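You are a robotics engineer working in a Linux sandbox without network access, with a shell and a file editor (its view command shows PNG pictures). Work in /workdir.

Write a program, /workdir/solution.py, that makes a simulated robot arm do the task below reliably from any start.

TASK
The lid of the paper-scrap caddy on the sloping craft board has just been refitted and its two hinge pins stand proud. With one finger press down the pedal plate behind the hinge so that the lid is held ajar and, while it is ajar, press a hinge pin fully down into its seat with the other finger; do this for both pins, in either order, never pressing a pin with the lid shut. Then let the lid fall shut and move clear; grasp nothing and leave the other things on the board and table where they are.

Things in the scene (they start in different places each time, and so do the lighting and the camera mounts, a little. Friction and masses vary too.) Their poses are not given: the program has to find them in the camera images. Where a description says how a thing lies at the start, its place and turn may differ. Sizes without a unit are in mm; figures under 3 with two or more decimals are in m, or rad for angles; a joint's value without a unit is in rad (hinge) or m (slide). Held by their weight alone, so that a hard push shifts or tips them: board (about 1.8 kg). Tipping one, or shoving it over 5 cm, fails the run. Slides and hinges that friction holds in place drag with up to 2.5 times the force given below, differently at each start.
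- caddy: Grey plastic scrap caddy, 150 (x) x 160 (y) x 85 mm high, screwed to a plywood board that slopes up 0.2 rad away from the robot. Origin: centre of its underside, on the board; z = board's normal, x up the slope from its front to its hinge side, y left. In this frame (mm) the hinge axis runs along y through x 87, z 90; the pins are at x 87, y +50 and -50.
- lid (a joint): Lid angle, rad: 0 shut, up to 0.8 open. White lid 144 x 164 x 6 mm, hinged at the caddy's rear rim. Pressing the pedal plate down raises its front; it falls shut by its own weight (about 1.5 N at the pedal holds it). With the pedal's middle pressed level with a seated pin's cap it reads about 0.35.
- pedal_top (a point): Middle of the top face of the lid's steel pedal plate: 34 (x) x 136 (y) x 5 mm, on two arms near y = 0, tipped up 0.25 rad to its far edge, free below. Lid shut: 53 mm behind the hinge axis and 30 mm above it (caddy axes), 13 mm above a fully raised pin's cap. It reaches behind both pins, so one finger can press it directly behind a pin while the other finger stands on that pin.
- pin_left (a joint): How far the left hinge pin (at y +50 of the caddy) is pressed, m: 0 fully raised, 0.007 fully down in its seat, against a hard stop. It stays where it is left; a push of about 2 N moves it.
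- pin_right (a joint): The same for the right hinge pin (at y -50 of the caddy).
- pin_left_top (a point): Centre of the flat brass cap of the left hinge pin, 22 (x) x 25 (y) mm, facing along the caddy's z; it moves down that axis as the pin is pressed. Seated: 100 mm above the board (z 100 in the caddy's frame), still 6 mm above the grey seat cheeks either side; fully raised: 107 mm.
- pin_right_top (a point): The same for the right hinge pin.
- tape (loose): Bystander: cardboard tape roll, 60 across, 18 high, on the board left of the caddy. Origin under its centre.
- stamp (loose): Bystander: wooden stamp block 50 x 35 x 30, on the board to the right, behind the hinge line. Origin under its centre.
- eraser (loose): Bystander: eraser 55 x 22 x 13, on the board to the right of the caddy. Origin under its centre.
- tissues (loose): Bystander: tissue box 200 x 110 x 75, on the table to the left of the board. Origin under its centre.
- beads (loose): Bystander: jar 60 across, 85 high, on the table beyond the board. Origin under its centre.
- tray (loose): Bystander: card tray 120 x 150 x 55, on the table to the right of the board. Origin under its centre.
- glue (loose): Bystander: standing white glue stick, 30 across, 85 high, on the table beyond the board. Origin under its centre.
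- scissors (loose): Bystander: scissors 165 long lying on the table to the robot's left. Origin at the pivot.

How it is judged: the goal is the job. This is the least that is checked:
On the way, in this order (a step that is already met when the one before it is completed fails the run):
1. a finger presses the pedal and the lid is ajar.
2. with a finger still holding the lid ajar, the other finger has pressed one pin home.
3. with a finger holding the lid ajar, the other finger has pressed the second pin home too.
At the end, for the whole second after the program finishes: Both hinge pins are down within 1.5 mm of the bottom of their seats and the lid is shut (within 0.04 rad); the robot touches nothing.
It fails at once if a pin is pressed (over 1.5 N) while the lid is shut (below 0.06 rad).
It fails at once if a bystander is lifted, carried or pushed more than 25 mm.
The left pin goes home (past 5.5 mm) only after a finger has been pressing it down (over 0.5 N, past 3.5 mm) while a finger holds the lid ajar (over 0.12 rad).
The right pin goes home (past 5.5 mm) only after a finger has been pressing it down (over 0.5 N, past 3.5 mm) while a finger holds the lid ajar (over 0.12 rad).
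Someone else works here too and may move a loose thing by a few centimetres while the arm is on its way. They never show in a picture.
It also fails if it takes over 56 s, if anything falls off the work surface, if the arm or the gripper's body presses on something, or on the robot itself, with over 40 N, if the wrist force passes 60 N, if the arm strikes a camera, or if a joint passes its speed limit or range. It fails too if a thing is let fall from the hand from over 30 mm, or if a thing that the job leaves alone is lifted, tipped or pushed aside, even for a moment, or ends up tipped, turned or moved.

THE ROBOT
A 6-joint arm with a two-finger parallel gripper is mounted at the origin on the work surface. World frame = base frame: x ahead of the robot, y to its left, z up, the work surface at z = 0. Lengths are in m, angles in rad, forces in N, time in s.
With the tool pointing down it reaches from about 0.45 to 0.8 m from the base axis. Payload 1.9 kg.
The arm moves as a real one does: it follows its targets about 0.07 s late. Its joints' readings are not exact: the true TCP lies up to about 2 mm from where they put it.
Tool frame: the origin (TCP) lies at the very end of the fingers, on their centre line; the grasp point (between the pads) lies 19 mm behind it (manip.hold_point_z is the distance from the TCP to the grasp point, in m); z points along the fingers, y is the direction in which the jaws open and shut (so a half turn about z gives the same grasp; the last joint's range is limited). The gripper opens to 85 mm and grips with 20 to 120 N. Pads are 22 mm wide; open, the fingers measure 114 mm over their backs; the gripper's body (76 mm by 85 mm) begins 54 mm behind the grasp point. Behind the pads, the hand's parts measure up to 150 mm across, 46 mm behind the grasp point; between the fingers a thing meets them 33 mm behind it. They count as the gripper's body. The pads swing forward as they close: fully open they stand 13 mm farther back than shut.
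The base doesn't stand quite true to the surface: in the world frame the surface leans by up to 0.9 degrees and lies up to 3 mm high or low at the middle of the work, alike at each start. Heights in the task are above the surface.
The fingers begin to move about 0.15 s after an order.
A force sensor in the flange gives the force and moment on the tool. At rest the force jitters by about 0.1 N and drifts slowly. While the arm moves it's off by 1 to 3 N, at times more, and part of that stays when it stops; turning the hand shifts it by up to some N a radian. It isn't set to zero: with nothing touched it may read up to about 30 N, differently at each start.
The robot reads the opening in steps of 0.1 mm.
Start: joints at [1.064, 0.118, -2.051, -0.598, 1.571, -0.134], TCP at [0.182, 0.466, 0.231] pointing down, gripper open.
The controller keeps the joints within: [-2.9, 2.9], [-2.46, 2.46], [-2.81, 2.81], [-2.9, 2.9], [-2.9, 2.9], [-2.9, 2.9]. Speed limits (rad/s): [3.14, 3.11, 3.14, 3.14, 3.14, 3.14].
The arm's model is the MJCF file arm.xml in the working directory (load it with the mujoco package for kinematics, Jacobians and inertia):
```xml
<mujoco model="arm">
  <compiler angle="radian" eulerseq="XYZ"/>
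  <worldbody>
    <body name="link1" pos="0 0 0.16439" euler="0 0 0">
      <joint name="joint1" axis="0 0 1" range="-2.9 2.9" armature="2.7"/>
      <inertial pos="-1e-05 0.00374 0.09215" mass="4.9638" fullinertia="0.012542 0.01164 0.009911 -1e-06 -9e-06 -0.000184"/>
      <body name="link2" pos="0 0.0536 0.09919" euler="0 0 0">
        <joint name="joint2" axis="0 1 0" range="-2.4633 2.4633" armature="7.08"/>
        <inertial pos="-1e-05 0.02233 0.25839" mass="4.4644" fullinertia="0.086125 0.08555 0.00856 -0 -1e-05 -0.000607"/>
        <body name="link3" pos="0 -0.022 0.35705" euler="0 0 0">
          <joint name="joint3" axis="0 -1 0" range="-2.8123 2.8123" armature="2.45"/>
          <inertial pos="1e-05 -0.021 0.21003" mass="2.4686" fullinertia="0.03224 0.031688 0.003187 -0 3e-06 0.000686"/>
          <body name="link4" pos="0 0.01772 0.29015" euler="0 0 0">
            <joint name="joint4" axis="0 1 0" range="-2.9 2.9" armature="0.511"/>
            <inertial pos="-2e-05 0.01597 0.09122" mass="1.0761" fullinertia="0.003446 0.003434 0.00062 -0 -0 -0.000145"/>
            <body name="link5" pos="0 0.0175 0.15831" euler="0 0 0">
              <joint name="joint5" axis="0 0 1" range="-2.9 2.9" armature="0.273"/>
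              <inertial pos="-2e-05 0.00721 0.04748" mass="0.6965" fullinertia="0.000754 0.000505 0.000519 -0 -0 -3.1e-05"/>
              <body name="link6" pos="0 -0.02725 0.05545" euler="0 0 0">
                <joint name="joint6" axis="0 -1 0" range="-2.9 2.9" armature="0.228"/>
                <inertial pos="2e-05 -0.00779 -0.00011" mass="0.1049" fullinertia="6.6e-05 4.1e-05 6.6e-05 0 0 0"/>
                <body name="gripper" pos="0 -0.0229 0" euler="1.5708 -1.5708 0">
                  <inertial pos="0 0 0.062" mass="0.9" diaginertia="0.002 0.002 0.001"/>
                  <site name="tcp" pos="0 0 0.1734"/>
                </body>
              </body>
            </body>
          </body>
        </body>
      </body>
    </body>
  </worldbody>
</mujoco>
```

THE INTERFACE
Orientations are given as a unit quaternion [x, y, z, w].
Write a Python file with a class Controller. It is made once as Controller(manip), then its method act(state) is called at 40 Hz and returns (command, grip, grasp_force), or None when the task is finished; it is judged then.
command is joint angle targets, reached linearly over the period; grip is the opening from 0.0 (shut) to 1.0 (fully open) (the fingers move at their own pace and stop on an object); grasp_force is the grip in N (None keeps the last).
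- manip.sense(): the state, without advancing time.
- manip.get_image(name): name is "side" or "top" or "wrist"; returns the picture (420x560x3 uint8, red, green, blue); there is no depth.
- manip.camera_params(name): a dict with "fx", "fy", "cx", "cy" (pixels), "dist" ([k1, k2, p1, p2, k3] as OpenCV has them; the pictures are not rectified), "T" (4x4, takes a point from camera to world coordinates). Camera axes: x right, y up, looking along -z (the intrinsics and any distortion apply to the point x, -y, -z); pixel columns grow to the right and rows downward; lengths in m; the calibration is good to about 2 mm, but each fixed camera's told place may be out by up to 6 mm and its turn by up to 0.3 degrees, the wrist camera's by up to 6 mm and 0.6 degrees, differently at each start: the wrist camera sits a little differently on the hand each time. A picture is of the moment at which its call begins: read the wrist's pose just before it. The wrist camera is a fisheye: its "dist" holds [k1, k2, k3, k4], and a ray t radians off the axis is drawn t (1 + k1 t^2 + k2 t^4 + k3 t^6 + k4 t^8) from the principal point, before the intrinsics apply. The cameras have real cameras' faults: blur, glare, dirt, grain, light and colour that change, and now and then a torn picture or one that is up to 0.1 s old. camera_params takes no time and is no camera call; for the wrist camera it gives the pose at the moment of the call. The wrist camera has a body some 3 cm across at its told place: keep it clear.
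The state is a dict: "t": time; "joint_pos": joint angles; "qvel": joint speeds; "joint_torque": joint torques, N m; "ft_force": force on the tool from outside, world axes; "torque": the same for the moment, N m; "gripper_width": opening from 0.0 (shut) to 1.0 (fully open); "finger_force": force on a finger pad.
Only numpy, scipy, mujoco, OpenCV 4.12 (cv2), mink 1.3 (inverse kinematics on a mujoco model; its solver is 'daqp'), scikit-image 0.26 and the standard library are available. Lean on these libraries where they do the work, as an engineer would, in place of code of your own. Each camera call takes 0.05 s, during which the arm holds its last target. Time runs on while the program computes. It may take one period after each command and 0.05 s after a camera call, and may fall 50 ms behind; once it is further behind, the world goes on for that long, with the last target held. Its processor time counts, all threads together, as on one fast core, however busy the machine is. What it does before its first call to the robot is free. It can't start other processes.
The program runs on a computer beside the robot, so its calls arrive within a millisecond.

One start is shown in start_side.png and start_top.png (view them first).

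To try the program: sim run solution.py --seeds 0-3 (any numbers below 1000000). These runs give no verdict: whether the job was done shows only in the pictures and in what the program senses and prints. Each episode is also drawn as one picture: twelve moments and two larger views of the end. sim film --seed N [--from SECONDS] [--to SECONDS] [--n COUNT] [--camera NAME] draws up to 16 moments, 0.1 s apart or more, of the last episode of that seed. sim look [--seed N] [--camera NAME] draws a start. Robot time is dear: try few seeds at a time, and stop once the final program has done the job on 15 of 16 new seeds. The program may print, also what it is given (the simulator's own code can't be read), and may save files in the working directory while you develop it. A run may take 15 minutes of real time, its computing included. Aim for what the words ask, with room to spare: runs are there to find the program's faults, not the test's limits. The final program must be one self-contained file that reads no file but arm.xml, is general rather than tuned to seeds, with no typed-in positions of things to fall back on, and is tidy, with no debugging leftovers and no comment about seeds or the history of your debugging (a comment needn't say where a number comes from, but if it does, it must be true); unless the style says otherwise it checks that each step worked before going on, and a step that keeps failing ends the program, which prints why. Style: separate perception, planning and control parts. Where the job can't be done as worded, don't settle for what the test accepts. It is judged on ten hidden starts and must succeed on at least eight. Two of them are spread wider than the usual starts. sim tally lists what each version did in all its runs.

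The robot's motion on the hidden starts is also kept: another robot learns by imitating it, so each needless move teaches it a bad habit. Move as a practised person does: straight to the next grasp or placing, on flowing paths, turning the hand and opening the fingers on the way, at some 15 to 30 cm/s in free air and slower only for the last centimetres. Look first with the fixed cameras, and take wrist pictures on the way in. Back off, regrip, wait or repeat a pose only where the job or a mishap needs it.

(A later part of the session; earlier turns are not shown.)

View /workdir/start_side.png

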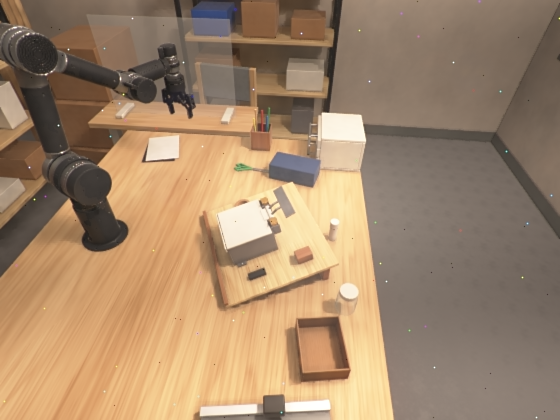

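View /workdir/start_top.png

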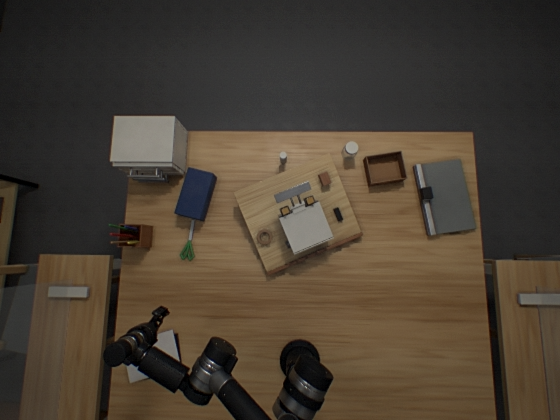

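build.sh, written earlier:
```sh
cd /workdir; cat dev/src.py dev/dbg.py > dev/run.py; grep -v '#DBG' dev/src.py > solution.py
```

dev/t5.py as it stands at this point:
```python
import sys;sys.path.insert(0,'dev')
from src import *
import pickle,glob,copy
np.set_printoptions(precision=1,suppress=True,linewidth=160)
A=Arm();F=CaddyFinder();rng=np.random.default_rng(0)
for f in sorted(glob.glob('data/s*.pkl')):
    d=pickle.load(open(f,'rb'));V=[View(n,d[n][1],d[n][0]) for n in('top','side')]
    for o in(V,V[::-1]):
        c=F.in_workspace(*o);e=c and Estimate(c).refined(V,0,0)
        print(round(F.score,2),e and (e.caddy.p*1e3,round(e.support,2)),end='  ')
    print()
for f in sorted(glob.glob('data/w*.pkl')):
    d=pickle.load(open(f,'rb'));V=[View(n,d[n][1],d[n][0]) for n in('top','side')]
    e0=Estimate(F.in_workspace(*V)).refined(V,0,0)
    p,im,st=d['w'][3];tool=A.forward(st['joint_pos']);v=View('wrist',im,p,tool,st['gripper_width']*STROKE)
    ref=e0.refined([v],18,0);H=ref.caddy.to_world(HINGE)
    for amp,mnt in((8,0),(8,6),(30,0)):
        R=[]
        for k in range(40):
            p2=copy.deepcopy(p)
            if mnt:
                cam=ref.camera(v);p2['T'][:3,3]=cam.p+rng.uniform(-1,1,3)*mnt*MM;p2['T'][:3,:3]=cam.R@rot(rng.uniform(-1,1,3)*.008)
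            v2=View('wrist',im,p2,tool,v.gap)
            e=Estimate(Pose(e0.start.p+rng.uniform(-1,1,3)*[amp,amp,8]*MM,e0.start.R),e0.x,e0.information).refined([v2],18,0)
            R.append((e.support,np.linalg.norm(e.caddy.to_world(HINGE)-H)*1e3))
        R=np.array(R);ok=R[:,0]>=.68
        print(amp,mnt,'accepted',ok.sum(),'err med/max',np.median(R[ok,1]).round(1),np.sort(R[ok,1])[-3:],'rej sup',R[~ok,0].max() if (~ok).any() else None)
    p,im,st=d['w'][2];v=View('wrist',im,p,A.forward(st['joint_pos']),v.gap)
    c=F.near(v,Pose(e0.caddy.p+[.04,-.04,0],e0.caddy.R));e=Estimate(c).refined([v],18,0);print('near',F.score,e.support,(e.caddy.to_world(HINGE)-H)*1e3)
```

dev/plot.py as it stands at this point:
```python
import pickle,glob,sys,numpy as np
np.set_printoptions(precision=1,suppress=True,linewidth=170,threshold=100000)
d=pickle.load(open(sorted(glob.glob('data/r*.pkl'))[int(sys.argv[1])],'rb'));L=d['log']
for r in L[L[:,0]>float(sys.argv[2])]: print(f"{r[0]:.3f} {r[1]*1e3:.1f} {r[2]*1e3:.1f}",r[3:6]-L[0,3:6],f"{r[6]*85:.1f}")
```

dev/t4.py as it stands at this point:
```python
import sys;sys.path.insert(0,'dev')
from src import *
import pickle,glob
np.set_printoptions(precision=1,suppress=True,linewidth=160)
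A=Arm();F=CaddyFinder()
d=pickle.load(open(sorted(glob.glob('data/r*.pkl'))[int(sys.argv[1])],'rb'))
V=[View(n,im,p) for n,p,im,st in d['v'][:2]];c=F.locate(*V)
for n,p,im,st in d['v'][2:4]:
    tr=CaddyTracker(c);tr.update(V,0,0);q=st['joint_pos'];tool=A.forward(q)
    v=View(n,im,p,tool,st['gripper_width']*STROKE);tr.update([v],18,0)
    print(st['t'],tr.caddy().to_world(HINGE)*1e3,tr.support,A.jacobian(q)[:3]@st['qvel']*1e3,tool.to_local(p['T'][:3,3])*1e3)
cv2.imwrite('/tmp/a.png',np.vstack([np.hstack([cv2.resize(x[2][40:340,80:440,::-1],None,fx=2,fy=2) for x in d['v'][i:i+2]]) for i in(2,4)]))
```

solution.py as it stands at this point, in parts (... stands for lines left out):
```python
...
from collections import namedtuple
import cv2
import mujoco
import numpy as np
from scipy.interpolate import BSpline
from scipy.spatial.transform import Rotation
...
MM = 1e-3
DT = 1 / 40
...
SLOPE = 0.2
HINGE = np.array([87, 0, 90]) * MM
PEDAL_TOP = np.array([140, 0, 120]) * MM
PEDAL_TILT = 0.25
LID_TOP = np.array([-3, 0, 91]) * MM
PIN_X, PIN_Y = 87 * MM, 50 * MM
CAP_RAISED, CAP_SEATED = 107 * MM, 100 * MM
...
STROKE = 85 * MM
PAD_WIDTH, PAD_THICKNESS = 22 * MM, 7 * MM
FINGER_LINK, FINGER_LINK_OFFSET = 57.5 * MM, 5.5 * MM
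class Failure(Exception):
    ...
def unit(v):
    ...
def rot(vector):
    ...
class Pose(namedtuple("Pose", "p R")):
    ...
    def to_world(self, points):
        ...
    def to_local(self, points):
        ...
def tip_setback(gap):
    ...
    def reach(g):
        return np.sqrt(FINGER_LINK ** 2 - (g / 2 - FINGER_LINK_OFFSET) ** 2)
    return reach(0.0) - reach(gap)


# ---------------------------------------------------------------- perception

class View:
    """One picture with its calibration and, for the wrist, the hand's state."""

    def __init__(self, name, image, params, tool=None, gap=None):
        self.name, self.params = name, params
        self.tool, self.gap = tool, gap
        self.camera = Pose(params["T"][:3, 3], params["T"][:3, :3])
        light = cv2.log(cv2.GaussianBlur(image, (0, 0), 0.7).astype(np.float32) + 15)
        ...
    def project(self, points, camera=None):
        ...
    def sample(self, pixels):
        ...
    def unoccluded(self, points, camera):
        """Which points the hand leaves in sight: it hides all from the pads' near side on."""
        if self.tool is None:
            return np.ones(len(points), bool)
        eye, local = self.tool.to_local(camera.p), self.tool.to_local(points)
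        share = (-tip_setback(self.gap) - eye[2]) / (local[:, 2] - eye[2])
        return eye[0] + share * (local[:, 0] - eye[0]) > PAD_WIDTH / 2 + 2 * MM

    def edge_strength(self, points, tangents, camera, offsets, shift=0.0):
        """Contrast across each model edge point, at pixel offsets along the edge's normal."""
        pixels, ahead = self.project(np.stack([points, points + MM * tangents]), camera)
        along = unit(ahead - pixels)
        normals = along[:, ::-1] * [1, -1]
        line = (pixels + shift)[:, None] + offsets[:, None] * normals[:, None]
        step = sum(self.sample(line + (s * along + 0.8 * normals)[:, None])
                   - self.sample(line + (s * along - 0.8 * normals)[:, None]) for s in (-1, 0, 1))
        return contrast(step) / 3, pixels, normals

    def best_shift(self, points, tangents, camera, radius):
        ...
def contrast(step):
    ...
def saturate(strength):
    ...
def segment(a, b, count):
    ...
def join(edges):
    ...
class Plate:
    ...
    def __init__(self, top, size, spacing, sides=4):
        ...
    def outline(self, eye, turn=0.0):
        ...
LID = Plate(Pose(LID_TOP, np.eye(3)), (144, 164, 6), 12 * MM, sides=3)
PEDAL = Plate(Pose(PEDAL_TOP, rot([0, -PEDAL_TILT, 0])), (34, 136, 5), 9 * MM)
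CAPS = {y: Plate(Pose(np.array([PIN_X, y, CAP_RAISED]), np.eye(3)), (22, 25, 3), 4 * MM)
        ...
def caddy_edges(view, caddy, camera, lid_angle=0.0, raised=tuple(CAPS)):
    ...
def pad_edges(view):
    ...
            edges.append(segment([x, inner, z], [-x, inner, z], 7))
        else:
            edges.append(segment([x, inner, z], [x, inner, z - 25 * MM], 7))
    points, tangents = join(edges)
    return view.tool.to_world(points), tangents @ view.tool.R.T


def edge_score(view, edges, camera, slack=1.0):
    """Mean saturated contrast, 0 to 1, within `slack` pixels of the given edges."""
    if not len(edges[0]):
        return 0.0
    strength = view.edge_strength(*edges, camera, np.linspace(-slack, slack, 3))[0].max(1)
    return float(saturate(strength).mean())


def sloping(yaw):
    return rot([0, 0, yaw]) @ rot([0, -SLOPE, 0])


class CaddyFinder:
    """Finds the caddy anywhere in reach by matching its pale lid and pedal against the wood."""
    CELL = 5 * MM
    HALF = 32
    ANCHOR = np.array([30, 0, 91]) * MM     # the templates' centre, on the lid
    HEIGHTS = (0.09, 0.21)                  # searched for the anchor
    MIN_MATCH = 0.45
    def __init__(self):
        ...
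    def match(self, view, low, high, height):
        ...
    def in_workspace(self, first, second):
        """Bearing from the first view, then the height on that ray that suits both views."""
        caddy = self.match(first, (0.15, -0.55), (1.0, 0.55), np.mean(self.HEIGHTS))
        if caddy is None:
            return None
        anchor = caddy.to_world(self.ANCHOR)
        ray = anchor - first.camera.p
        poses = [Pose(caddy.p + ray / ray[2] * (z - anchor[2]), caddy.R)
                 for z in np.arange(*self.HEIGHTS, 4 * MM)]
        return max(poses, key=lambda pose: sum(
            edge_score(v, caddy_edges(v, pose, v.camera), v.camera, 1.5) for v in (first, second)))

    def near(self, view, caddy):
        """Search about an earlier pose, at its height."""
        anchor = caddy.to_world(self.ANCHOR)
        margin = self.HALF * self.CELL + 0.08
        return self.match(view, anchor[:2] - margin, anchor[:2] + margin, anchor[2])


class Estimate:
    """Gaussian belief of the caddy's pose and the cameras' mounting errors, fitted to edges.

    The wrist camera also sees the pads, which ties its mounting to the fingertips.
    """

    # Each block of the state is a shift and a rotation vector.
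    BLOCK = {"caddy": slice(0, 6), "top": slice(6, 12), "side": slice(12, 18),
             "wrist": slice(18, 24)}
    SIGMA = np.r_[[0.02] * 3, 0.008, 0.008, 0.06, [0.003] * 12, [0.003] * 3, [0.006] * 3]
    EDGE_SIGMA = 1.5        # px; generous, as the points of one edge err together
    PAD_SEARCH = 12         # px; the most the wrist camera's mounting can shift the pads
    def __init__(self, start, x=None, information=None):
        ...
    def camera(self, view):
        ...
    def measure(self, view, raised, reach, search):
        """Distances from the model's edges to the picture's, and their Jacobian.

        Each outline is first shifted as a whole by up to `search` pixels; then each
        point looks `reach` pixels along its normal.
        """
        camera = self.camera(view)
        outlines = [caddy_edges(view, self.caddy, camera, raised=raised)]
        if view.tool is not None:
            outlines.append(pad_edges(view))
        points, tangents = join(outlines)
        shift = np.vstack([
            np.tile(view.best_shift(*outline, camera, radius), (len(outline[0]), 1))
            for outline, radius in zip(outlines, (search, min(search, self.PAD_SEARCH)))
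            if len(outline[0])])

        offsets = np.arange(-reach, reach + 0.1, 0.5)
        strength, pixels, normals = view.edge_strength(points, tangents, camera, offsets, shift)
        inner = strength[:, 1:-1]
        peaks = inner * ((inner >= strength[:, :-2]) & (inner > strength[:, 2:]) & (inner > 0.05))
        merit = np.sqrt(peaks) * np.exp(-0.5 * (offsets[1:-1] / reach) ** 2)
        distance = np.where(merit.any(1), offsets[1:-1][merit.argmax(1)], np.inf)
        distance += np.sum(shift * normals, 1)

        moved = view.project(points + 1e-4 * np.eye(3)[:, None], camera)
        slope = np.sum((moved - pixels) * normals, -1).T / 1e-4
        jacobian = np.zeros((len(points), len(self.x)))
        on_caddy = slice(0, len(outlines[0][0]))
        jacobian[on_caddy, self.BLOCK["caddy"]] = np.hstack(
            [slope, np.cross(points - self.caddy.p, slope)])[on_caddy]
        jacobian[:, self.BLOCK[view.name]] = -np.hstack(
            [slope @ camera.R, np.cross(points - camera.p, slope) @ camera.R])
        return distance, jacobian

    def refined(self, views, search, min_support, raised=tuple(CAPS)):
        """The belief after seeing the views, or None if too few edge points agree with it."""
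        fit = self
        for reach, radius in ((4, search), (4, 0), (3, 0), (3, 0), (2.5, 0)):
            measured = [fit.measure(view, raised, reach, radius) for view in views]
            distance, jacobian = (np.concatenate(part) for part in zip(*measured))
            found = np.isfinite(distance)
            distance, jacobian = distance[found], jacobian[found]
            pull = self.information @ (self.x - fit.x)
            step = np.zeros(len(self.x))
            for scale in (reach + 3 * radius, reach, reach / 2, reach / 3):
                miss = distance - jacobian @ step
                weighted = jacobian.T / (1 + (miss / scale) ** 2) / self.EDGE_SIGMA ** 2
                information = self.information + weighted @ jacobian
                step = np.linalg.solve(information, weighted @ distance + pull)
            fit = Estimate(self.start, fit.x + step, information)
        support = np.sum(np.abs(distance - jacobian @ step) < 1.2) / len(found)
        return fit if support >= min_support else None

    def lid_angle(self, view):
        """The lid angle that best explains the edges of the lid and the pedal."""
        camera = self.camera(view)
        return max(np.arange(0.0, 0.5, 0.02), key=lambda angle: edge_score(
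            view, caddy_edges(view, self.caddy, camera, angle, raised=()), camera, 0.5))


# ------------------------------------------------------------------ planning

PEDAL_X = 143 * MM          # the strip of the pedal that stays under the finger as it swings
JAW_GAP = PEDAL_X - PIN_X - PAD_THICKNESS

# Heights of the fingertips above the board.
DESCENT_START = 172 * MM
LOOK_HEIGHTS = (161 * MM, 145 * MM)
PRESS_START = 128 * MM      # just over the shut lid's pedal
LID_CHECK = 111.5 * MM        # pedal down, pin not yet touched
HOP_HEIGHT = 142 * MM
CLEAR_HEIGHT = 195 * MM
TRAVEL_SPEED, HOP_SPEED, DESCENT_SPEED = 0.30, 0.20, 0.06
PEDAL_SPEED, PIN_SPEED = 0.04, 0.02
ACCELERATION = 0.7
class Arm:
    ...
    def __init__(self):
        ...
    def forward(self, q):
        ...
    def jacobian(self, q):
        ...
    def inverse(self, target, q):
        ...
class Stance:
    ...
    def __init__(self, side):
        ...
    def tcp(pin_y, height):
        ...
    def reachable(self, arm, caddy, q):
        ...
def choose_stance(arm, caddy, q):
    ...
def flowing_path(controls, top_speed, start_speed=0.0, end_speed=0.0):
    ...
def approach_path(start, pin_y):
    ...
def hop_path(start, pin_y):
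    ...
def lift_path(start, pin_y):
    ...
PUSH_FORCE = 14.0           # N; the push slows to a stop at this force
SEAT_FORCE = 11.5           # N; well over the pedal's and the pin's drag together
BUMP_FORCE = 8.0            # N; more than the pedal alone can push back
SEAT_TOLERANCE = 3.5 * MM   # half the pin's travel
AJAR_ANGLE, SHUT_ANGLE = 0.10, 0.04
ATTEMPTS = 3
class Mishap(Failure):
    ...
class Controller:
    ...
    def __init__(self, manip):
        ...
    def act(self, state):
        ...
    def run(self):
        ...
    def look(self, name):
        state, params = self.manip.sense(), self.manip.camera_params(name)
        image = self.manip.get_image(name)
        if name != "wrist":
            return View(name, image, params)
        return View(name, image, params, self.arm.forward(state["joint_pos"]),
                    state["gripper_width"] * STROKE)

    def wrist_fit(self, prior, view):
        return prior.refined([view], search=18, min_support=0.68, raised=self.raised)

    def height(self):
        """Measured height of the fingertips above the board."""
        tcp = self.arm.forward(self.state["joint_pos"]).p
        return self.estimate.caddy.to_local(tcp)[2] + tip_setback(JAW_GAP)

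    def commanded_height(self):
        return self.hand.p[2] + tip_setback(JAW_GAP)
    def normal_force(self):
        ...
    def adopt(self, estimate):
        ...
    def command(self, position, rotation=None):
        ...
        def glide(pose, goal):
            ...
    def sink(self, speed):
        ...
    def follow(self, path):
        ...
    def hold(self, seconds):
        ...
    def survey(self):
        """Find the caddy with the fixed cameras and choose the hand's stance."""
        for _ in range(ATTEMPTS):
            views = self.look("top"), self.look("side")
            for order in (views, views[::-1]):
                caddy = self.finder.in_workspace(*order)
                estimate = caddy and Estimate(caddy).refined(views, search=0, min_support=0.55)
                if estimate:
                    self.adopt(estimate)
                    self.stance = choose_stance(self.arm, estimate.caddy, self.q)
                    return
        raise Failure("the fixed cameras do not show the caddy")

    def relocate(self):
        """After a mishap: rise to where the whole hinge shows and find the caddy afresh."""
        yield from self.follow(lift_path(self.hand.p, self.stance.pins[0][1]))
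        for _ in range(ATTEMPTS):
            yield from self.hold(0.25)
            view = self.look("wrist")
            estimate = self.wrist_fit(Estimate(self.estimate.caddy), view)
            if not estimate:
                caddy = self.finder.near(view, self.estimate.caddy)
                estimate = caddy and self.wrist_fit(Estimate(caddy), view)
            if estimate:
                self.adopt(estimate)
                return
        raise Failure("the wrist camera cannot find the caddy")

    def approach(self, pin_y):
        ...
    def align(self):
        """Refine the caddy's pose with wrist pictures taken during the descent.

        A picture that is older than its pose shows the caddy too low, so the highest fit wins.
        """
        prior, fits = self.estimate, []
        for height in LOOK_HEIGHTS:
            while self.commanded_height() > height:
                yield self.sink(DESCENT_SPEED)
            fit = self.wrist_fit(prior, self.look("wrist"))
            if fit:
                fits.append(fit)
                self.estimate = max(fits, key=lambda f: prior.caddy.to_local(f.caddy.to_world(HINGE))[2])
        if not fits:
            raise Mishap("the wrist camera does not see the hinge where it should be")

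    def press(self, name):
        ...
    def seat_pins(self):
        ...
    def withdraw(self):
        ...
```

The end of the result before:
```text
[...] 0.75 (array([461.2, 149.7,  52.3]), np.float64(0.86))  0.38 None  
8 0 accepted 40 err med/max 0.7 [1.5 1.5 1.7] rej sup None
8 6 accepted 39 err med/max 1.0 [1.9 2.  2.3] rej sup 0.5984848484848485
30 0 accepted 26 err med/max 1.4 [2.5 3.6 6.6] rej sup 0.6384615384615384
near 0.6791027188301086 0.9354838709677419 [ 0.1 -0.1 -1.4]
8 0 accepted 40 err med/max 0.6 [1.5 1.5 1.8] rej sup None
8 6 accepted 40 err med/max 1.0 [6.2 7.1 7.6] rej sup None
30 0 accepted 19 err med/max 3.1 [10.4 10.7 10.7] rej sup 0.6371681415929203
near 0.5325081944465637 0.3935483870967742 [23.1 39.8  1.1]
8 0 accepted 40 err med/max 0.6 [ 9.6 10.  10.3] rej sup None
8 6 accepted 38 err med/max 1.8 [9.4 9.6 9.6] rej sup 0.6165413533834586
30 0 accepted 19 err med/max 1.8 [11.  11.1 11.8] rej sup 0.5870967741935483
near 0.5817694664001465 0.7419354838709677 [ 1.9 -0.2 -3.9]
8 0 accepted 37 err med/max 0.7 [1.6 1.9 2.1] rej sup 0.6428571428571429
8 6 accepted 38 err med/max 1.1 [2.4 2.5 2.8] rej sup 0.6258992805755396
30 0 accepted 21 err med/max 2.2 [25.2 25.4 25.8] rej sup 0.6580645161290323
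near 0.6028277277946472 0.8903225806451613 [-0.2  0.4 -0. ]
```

```bash
cd /workdir; python - <<'E'
s=open('dev/src.py').read()
def rep(a,b):
    global s
    assert s.count(a)==1,a
    s=s.replace(a,b)
def between(a,b,new):
    global s
    i=s.index(a);j=s.index(b,i) if b else len(s);s=s[:i]+new+s[j:]
rep('''class View:
''','''# How each part stands out from what lies behind it: weights for being
# brighter, darker, bluer and yellower.
LID_PART, PEDAL_PART, CAP_PART, PAD_PART = range(4)
LOOKS = np.float32([[1, 0, 2, 0], [0.4, 0.4, 2, 0], [0.7, 0, 0, 2], [0, 1, 1.5, 0]])

# Points on outlines. The tangents run anticlockwise round the part, as the camera sees it.
Edges = namedtuple("Edges", "points tangents parts")


class View:
''')
between("    def edge_strength(self","def sloping(",'''    def outline(self, edges, camera):
        """The edges' pixels and their inward normals in the picture."""
        pixels, ahead = self.project(
            np.stack([edges.points, edges.points + MM * edges.tangents]), camera)
        return pixels, unit(ahead - pixels)[:, ::-1] * [1, -1]

    def contrast(self, at, normals, parts, spread=(-1, 0, 1)):
        """How much the picture looks like each edge at each of its candidate pixels `at`."""
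        along = normals[:, ::-1] * [-1, 1]
        step = sum(self.sample(at + (s * along + 0.8 * normals)[:, None])
                   - self.sample(at + (s * along - 0.8 * normals)[:, None])
                   for s in spread) / len(spread)
        looks = LOOKS[parts][:, None]
        weighted = step * np.where(step > 0, looks[..., ::2], looks[..., 1::2])
        return np.hypot(weighted[..., 0], weighted[..., 1])

    def score(self, edges, camera, slack):
        """How well the edges lie within `slack` pixels of the picture's, from 0 to 1."""
        if not len(edges.points):
            return 0.0
        pixels, normals = self.outline(edges, camera)
        at = pixels[:, None] + np.linspace(-slack, slack, 3)[:, None] * normals[:, None]
        return float(saturate(self.contrast(at, normals, edges.parts).max(1)).mean())

    def best_shift(self, pixels, normals, parts, radius):
        """The pixel shift that lays a whole outline best on the picture's edges."""
        offsets = np.arange(-radius, radius + 0.1)
        shifts = np.stack(np.meshgrid(offsets, offsets), -1).reshape(-1, 2)
        contrast = self.contrast(pixels[:, None] + shifts, normals, parts, spread=(0,))
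        return shifts[saturate(contrast).mean(0).argmax()]


def saturate(contrast):
    return contrast / (contrast + 0.15)


def join(groups):
    return Edges(*(np.concatenate(field) for field in zip(*groups)))


def polyline(corners, spacing, part):
    """Edge points along each side of a polyline, short of its corners."""
    sides = []
    for a, b in zip(corners, corners[1:]):
        count = max(5, int(np.linalg.norm(b - a) / spacing))
        sides.append((a + np.linspace(0.12, 0.88, count)[:, None] * (b - a),
                      np.tile(unit(b - a), (count, 1)), np.full(count, part)))
    return join(sides)


def placed(edges, pose):
    return Edges(pose.to_world(edges.points), edges.tangents @ pose.R.T, edges.parts)


class Plate:
    """A rectangular plate given by the pose of its top face and its size in mm."""

    def __init__(self, part, top, size, spacing, sides=4):
        self.top, self.size = top, np.array(size) * MM
        self.corners = self.size * [[-.5, -.5, 0], [.5, -.5, 0], [.5, .5, 0], [-.5, .5, 0]]
        self.edges = polyline(self.corners[np.arange(sides + 1) % 4], spacing, part)
        self.outward = np.cross(self.edges.tangents, [0, 0, 1])

    def silhouette(self, eye, turn=0.0):
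        """The edges seen from `eye`, with the plate turned about the hinge."""
        hinge = rot([0, turn, 0])
        top = Pose(HINGE + hinge @ (self.top.p - HINGE), hinge @ self.top.R)
        flank_seen = np.sum((top.to_local(eye) - self.edges.points) * self.outward, 1) > 0
        points = self.edges.points - np.outer(flank_seen, [0, 0, self.size[2]])
        return placed(self.edges._replace(points=points), top)


# The lid's front edge is left out: the lip beside it makes it ambiguous.
LID = Plate(LID_PART, Pose(LID_TOP, np.eye(3)), (144, 164, 6), 12 * MM, sides=3)
PEDAL = Plate(PEDAL_PART, Pose(PEDAL_TOP, rot([0, -PEDAL_TILT, 0])), (34, 136, 5), 9 * MM)
CAPS = {y: Plate(CAP_PART, Pose(np.array([PIN_X, y, CAP_RAISED]), np.eye(3)), (22, 25, 3), 4 * MM)
        for y in (PIN_Y, -PIN_Y)}


def caddy_edges(view, caddy, camera, lid_angle=0.0, raised=tuple(CAPS)):
    """The visible edges of the lid, the pedal and the `raised` pins' caps, in the world."""
    eye = caddy.to_local(camera.p)
    edges = placed(join([LID.silhouette(eye, lid_angle), PEDAL.silhouette(eye, lid_angle)]
                        + [CAPS[y].silhouette(eye) for y in raised]), caddy)
    seen = view.unoccluded(edges.points, camera)
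    return Edges(*(field[seen] for field in edges))


def pad_edges(view):
    """The silhouettes of the pads' ends in a wrist picture, in the world."""
    eye = view.tool.to_local(view.camera.p)
    x, z = PAD_WIDTH / 2, -tip_setback(view.gap)
    pads = []
    for side in (-1, 1):
        inner, outer = side * view.gap / 2, side * (view.gap / 2 + PAD_THICKNESS)
        face_seen = side * eye[1] < 0
        corners = np.array([[x, outer, z - 10 * MM], [x, outer, z], [x, inner, z],
                            [-x, inner, z] if face_seen else [x, inner, z - 25 * MM]])
        pads.append(polyline(corners[::side], 3 * MM, PAD_PART))
    return placed(join(pads), view.tool)


''')
rep("edge_score(v, caddy_edges(v, pose, v.camera), v.camera, 1.5)","v.score(caddy_edges(v, pose, v.camera), v.camera, 1.5)")
rep("""edge_score(
            view, caddy_edges(""","""view.score(
            caddy_edges(""")
between("        camera = self.camera(view)\n        outlines","        inner = strength",'''        camera = self.camera(view)
        edges = caddy_edges(view, self.caddy, camera, raised=raised)
        if view.tool is not None:
            edges = join([edges, pad_edges(view)])
        points, on_caddy = edges.points, edges.parts != PAD_PART
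        pixels, normals = view.outline(edges, camera)
        shift = np.zeros_like(pixels)
        for group, radius in ((on_caddy, search), (~on_caddy, min(search, self.PAD_SEARCH))):
            if radius and group.any():
                shift[group] = view.best_shift(pixels[group], normals[group], edges.parts[group], radius)

        offsets = np.arange(-reach, reach + 0.1, 0.5)
        at = (pixels + shift)[:, None] + offsets[:, None] * normals[:, None]
        strength = view.contrast(at, normals, edges.parts)
''')
rep("        on_caddy = slice(0, len(outlines[0][0]))\n","")
rep("        return distance, jacobian\n","        return distance, jacobian, edges.parts\n")
rep("and their Jacobian.\n","their Jacobian and their parts.\n")
rep("distance, jacobian = (np.concatenate(part) for part in zip(*measured))","distance, jacobian, parts = (np.concatenate(field) for field in zip(*measured))")
between("        support = np.sum","        fit.support",'''        agree = found.copy()
        agree[found] = np.abs(distance - jacobian @ step) < 1.2
        support = min(agree[parts == part].mean() for part in np.unique(parts))
        fit.sups = [round(float(agree[parts == part].mean()), 2) for part in np.unique(parts)]  #DBG
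''')
rep("or None if too few edge points agree with it.","or None if too little of some part agrees with it.")
open('dev/src.py','w').write(s)
E
sed -i 's/round(e.support,2)/e.sups/; s/>=.68/>=.55/; s/e.support,(e.caddy/e.sups,(e.caddy/; s/H=ref.caddy.to_world(HINGE)/H=ref.caddy.to_world(HINGE);print(H*1e3,ref.sups)/' dev/t5.py; python dev/t5.py
```

```text
0.77 (array([434.7,   3.2,  53.3]), [0.82, 0.91, 0.73])  0.54 (array([434.6,   3. ,  53.2]), [0.81, 0.91, 0.72])  
0.72 (array([507. , -30.6,  47.9]), [0.74, 0.88, 0.81])  0.59 (array([507.1, -31.1,  48.7]), [0.91, 0.88, 0.81])  
0.73 (array([537.6, 107.6,  40.9]), [0.91, 1.0, 0.91])  0.53 (array([537.5, 107.8,  40.5]), [0.89, 1.0, 0.93])  
0.7 (array([440.2, -46. ,  49.9]), [0.92, 0.78, 0.75])  0.56 (array([439.9, -46.6,  50.7]), [0.93, 0.78, 0.77])  
0.77 (array([545.4,  33.2,  53. ]), [0.92, 1.0, 0.83])  0.7 (array([545.5,  33. ,  53.1]), [0.92, 1.0, 0.83])  
0.76 (array([427.4, -19.4,  47.8]), [0.86, 0.89, 0.65])  0.63 (array([406.3,  11.3,  42. ]), [0.38, 0.17, 0.4])  
0.7 (array([462.8, 164.4,  52.4]), [0.96, 0.86, 0.65])  0.56 (array([462.8, 164.5,  52. ]), [0.96, 0.85, 0.62])  
0.75 (array([460.3, 150.1,  51.2]), [0.86, 0.96, 0.62])  0.38 None  
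[502.  -49.8 153.9] [0.8, 0.66, 0.98, 0.91]
8 0 accepted 40 err med/max 0.5 [1.1 1.2 1.5] rej sup None
8 6 accepted 39 err med/max 1.0 [1.8 2.  2.1] rej sup 0.17142857142857143
30 0 accepted 23 err med/max 1.1 [1.7 2.4 2.5] rej sup 0.32
near 0.680164635181427 [0.86, 0.78, 1.0, 1.0] [ 0.  -0.1 -0.5]
[494.1 -23.8 156.5] [0.8, 0.71, 0.9, 0.94]
8 0 accepted 40 err med/max 0.6 [1.3 1.3 2.3] rej sup None
8 6 accepted 36 err med/max 1.0 [2.  2.7 6.5] rej sup 0.5428571428571428
30 0 accepted 19 err med/max 1.8 [3.6 3.8 4.1] rej sup 0.4857142857142857
near 0.5318630337715149 [0.22, 0.07, 0.23, 0.97] [23.9 39.8  4.1]
[605.3 106.1 153.9] [0.8, 0.97, 0.82, 0.91]
8 0 accepted 40 err med/max 0.6 [1.4 1.5 1.8] rej sup None
8 6 accepted 37 err med/max 1.2 [2.4 2.9 3.2] rej sup 0.5
30 0 accepted 15 err med/max 1.4 [1.9 2.2 3.7] rej sup 0.5227272727272727
near 0.5811651349067688 [0.86, 0.95, 0.84, 1.0] [ 0.4  0.2 -1.3]
[568.4  -9.1 153.4] [0.8, 0.69, 0.98, 0.97]
8 0 accepted 40 err med/max 0.6 [1.4 1.5 1.8] rej sup None
8 6 accepted 40 err med/max 1.3 [2.5 2.6 3. ] rej sup None
30 0 accepted 18 err med/max 1.3 [2.7 2.8 4.1] rej sup 0.32
near 0.6020568609237671 [0.86, 0.7, 0.8, 0.94] [-0.1  0.6 -0.2]
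```

```bash
cd /workdir; python - <<'E'
s=open('dev/src.py').read()
def rep(a,b):
    global s
    assert s.count(a)==1,a
    s=s.replace(a,b)
def between(a,b,new):
    global s
    i=s.index(a);j=s.index(b,i) if b else len(s);s=s[:i]+new+s[j:]
between("\n    def near(self","\n\nclass Estimate","")
rep("search=18, min_support=0.68, raised","search=WRIST_SEARCH, min_support=0.5, raised")
rep("search=0, min_support=0.55","search=0, min_support=0.45")
rep('''    def lid_angle(self, view):''','''    def searched(self, view, raised):
        """A fresh belief from one wrist picture, allowing that the board has moved."""
        steps = np.arange(-2, 3) * 24 * MM
        guesses = [Pose(self.caddy.p + [dx, dy, 0], rot([0, 0, turn]) @ self.caddy.R)
                   for dx in steps for dy in steps for turn in (0, -0.1, 0.1)]
        guesses.sort(key=lambda guess: np.linalg.norm(guess.p - self.caddy.p))
        for guess in guesses:
            fit = Estimate(guess).refined([view], WRIST_SEARCH, min_support=0.55, raised=raised)
            if fit:
                return fit
        return None

    def lid_angle(self, view):''')
rep("# Points on outlines.","WRIST_SEARCH = 18           # px; covers the fixed cameras' error as the wrist camera sees it\n\n# Points on outlines.")
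between("            view = self.look(\"wrist\")\n            estimate = self.wrist_fit","            if estimate:\n                self.adopt(estimate)\n                self.dbg(\"reloc",'''            estimate = self.estimate.searched(self.look("wrist"), self.raised)
''')
between("\n    def wrist_fit","\n    def height","")
rep('fit = self.wrist_fit(prior, self.look("wrist"))','fit = prior.refined([self.look("wrist")], WRIST_SEARCH, min_support=0.5, raised=self.raised)')
rep('print(f"[{support:.2f} z{fit.caddy.to_world(HINGE)[2]*1e3:.1f}]", end=" ") if min_support else 0','print(f"[{fit.sups} z{fit.caddy.to_world(HINGE)[2]*1e3:.1f}]", end=" ") if 0 < min_support < .55 else 0')
open('dev/src.py','w').write(s)
t=open('dev/t5.py').read()
t=t[:t.index("    c=F.near")]+'''    import time
    for k in range(8):
        t0=time.time();e=Estimate(Pose(e0.caddy.p+rng.uniform(-1,1,3)*[.04,.04,.005],rot([0,0,rng.uniform(-.12,.12)])@e0.caddy.R)).searched(v,tuple(CAPS))
        print(e and np.linalg.norm(e.caddy.to_world(HINGE)-H).round(4)*1e3,round(time.time()-t0,2),end=' | ')
    print()
'''
open('dev/t5.py','w').write(t)
E
sh dev/build.sh; python dev/t5.py | grep '|'; sim run dev/run.py --seeds 0-3
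```

```text
0.4 0.2 | 0.2 0.02 | 0.4 0.17 | 0.3 0.02 | 0.4 0.02 | 0.4 0.02 | 0.5 0.12 | 0.4 0.17 | 
1.1 0.02 | 1.0 0.02 | 1.1 0.02 | 1.0 0.02 | 1.6 0.08 | 1.1 0.13 | 0.9 0.16 | 1.1 0.04 | 
1.0 0.02 | 1.4 0.07 | 2.0 0.05 | 1.5 0.02 | 1.3 0.38 | 1.4 0.02 | 1.4 0.02 | 1.3 0.02 | 
0.8 0.02 | 0.7 0.06 | 0.6 0.06 | 0.7 0.36 | 0.7 0.02 | 0.6 0.2 | 0.6 0.07 | 0.8 0.02 | 
seed 0: ran (9.83 s, 0.08 s of it while the program computed)
  peaks (forces smoothed over 0.04 s; joint_speed as a share of its limit): {'wrist_N': 16.79, 'joint_speed': 0.24}
  printed:
    [[0.82, 0.91, 0.73] z158.9] survey 0.0 hinge [496.4 -23.4 158.9] yaw -23.3 mount [0. 0. 0.] sup 0.73
    [[0.8, 0.8, 0.84, 1.0] z156.1] wrist 2.91 hinge [494.4 -23.9 156.1] yaw -23.1 mount [-2.1  5.  -2.1] sup 0.8
    [[0.8, 0.76, 0.87, 1.0] z155.9] wrist 3.21 hinge [494.4 -23.9 156.1] yaw -23.1 mount [-2.1  5.  -2.1] sup 0.8
    lid 0.18; seat right 0.56 16.0 4.9833
    lid 0.16; seat left -0.64 16.3 7.5583
    lid 0.04; Both pins are seated and the lid is shut.
seed 1: ran (9.67 s, 0.07 s of it while the program computed)
  peaks (forces smoothed over 0.04 s; joint_speed as a share of its limit): {'wrist_N': 15.47, 'joint_speed': 0.3}
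  printed:
    [[0.91, 1.0, 0.91] z146.3] survey 0.0 hinge [604.9 113.5 146.3] yaw 5.1 mount [0. 0. 0.] sup 0.91
    [[0.8, 0.97, 0.97, 1.0] z153.7] wrist 2.8 hinge [605.4 106.2 153.7] yaw 5.2 mount [ 2.9  4.2 -0.6] sup 0.8
    [[0.8, 0.97, 0.94, 0.97] z153.2] wrist 3.1 hinge [605.4 106.2 153.7] yaw 5.2 mount [ 2.9  4.2 -0.6] sup 0.8
    lid 0.16; seat right 0.52 15.0 4.8
    lid 0.16; seat left 0.18 14.6 7.4
    lid 0.0; Both pins are seated and the lid is shut.
seed 2: ran (9.57 s, 0.07 s of it while the program computed)
  peaks (forces smoothed over 0.04 s; joint_speed as a share of its limit): {'wrist_N': 17.57, 'joint_speed': 0.32}
  printed:
    [[0.92, 0.78, 0.75] z155.3] survey 0.0 hinge [507.6 -49.4 155.3] yaw -3.0 mount [0. 0. 0.] sup 0.75
    [[0.8, 0.6, 1.0, 1.0] z153.7] wrist 3.02 hinge [501.9 -49.7 153.7] yaw -2.6 mount [-1.2  5.7 -0.2] sup 0.6
    [[0.8, 0.56, 1.0, 1.0] z153.6] wrist 3.32 hinge [501.9 -49.7 153.7] yaw -2.6 mount [-1.2  5.7 -0.2] sup 0.6
    lid 0.2; seat right 2.96 16.5 4.8667
    lid 0.24; seat left 2.46 16.0 7.2917
    lid 0.02; Both pins are seated and the lid is shut.
seed 3: ran (9.7 s, 0.07 s of it while the program computed)
  peaks (forces smoothed over 0.04 s; joint_speed as a share of its limit): {'wrist_N': 16.72, 'joint_speed': 0.36}
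  printed:
    [[0.74, 0.88, 0.81] z153.0] survey 0.0 hinge [572.5 -12.3 153. ] yaw 15.5 mount [0. 0. 0.] sup 0.74
    [[0.8, 0.67, 0.98, 0.97] z153.0] wrist 3.05 hinge [568.5  -9.2 153. ] yaw 15.6 mount [-0.6  2.6 -4.3] sup 0.67
    [[0.8, 0.74, 0.92, 0.86] z154.3] wrist 3.35 hinge [568.4  -9.6 154.3] yaw 15.8 mount [-0.7  1.9 -3.6] sup 0.74
    lid 0.18; seat right 1.01 15.3 5.0
    lid 0.14; seat left 0.86 16.7 7.425
    lid 0.02; Both pins are seated and the lid is shut.
seed 0 drawn, picture: /workdir/pics/film_17_0.png
seed 1 drawn, picture: /workdir/pics/film_17_1.png
seed 2 drawn, picture: /workdir/pics/film_17_2.png
seed 3 drawn, picture: /workdir/pics/film_17_3.png
4 run
```

```bash
cd /workdir; cat > dev/t6.py <<'E'
import sys;sys.path.insert(0,'dev')
from src import *
import pickle,glob
np.set_printoptions(precision=1,suppress=True,linewidth=160)
A=Arm();F=CaddyFinder();out=[];N=int(sys.argv[1])
rows=[]
for f in sorted(glob.glob('data/r*.pkl'))[-N:]:
    d=pickle.load(open(f,'rb'));L=d['log']
    V=[View(n,im,p) for n,p,im,st in d['v'][:2]];e0=Estimate(F.in_workspace(*V)).refined(V,0,0)
    n,p,im,st=d['v'][3];v=View(n,im,p,A.forward(st['joint_pos']),st['gripper_width']*STROKE);e=e0.refined([v],18,0)
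    cam=e.camera(v);E=join([caddy_edges(v,e.caddy,cam),pad_edges(v)]);k=4;x0,y0=215,80
    o=cv2.resize(im[y0:y0+220,x0:x0+200,::-1],None,fx=k,fy=k,interpolation=cv2.INTER_CUBIC)
    for u in v.project(E.points,cam): cv2.circle(o,tuple(((u-[x0,y0]+.5)*k).astype(int).tolist()),1,(0,0,255),-1)
    cv2.putText(o,str((e.caddy.to_world(HINGE)*1e3).round()),(5,25),0,.7,(255,0,0),2);out.append(o)
    g=np.full((260,800,3),255,np.uint8)
    for h in(100,107,121):cv2.line(g,(int((130-h)*22),0),(int((130-h)*22),260),(200,200,200))
    for z in(0,5,10):cv2.line(g,(0,220-z*12),(800,220-z*12),(200,200,200))
    f0=np.median(L[(L[:,2]>.128)&(L[:,2]<.14),5]);dn=np.r_[False,np.diff(L[:,1])<0]
    for r in L[dn&(L[:,2]<.13)]:cv2.circle(g,(int((130-r[2]*1e3)*22),int(220-(r[5]-f0)*12)),2,(0,0,255) if r[0]<5.6 else (255,0,0),-1)
    cv2.putText(g,str((e.caddy.to_world(HINGE)*1e3).round()),(5,25),0,.7,(255,0,0),2);rows.append(g)
cv2.imwrite('/tmp/a.png',np.vstack([np.hstack(out[i:i+2]) for i in(0,2)]))
cv2.imwrite('/tmp/b.png',np.vstack([np.hstack(rows[i:i+2]) for i in range(0,N,2)]))
E
python dev/t6.py 4
```

View /tmp/a.png

View /tmp/b.png

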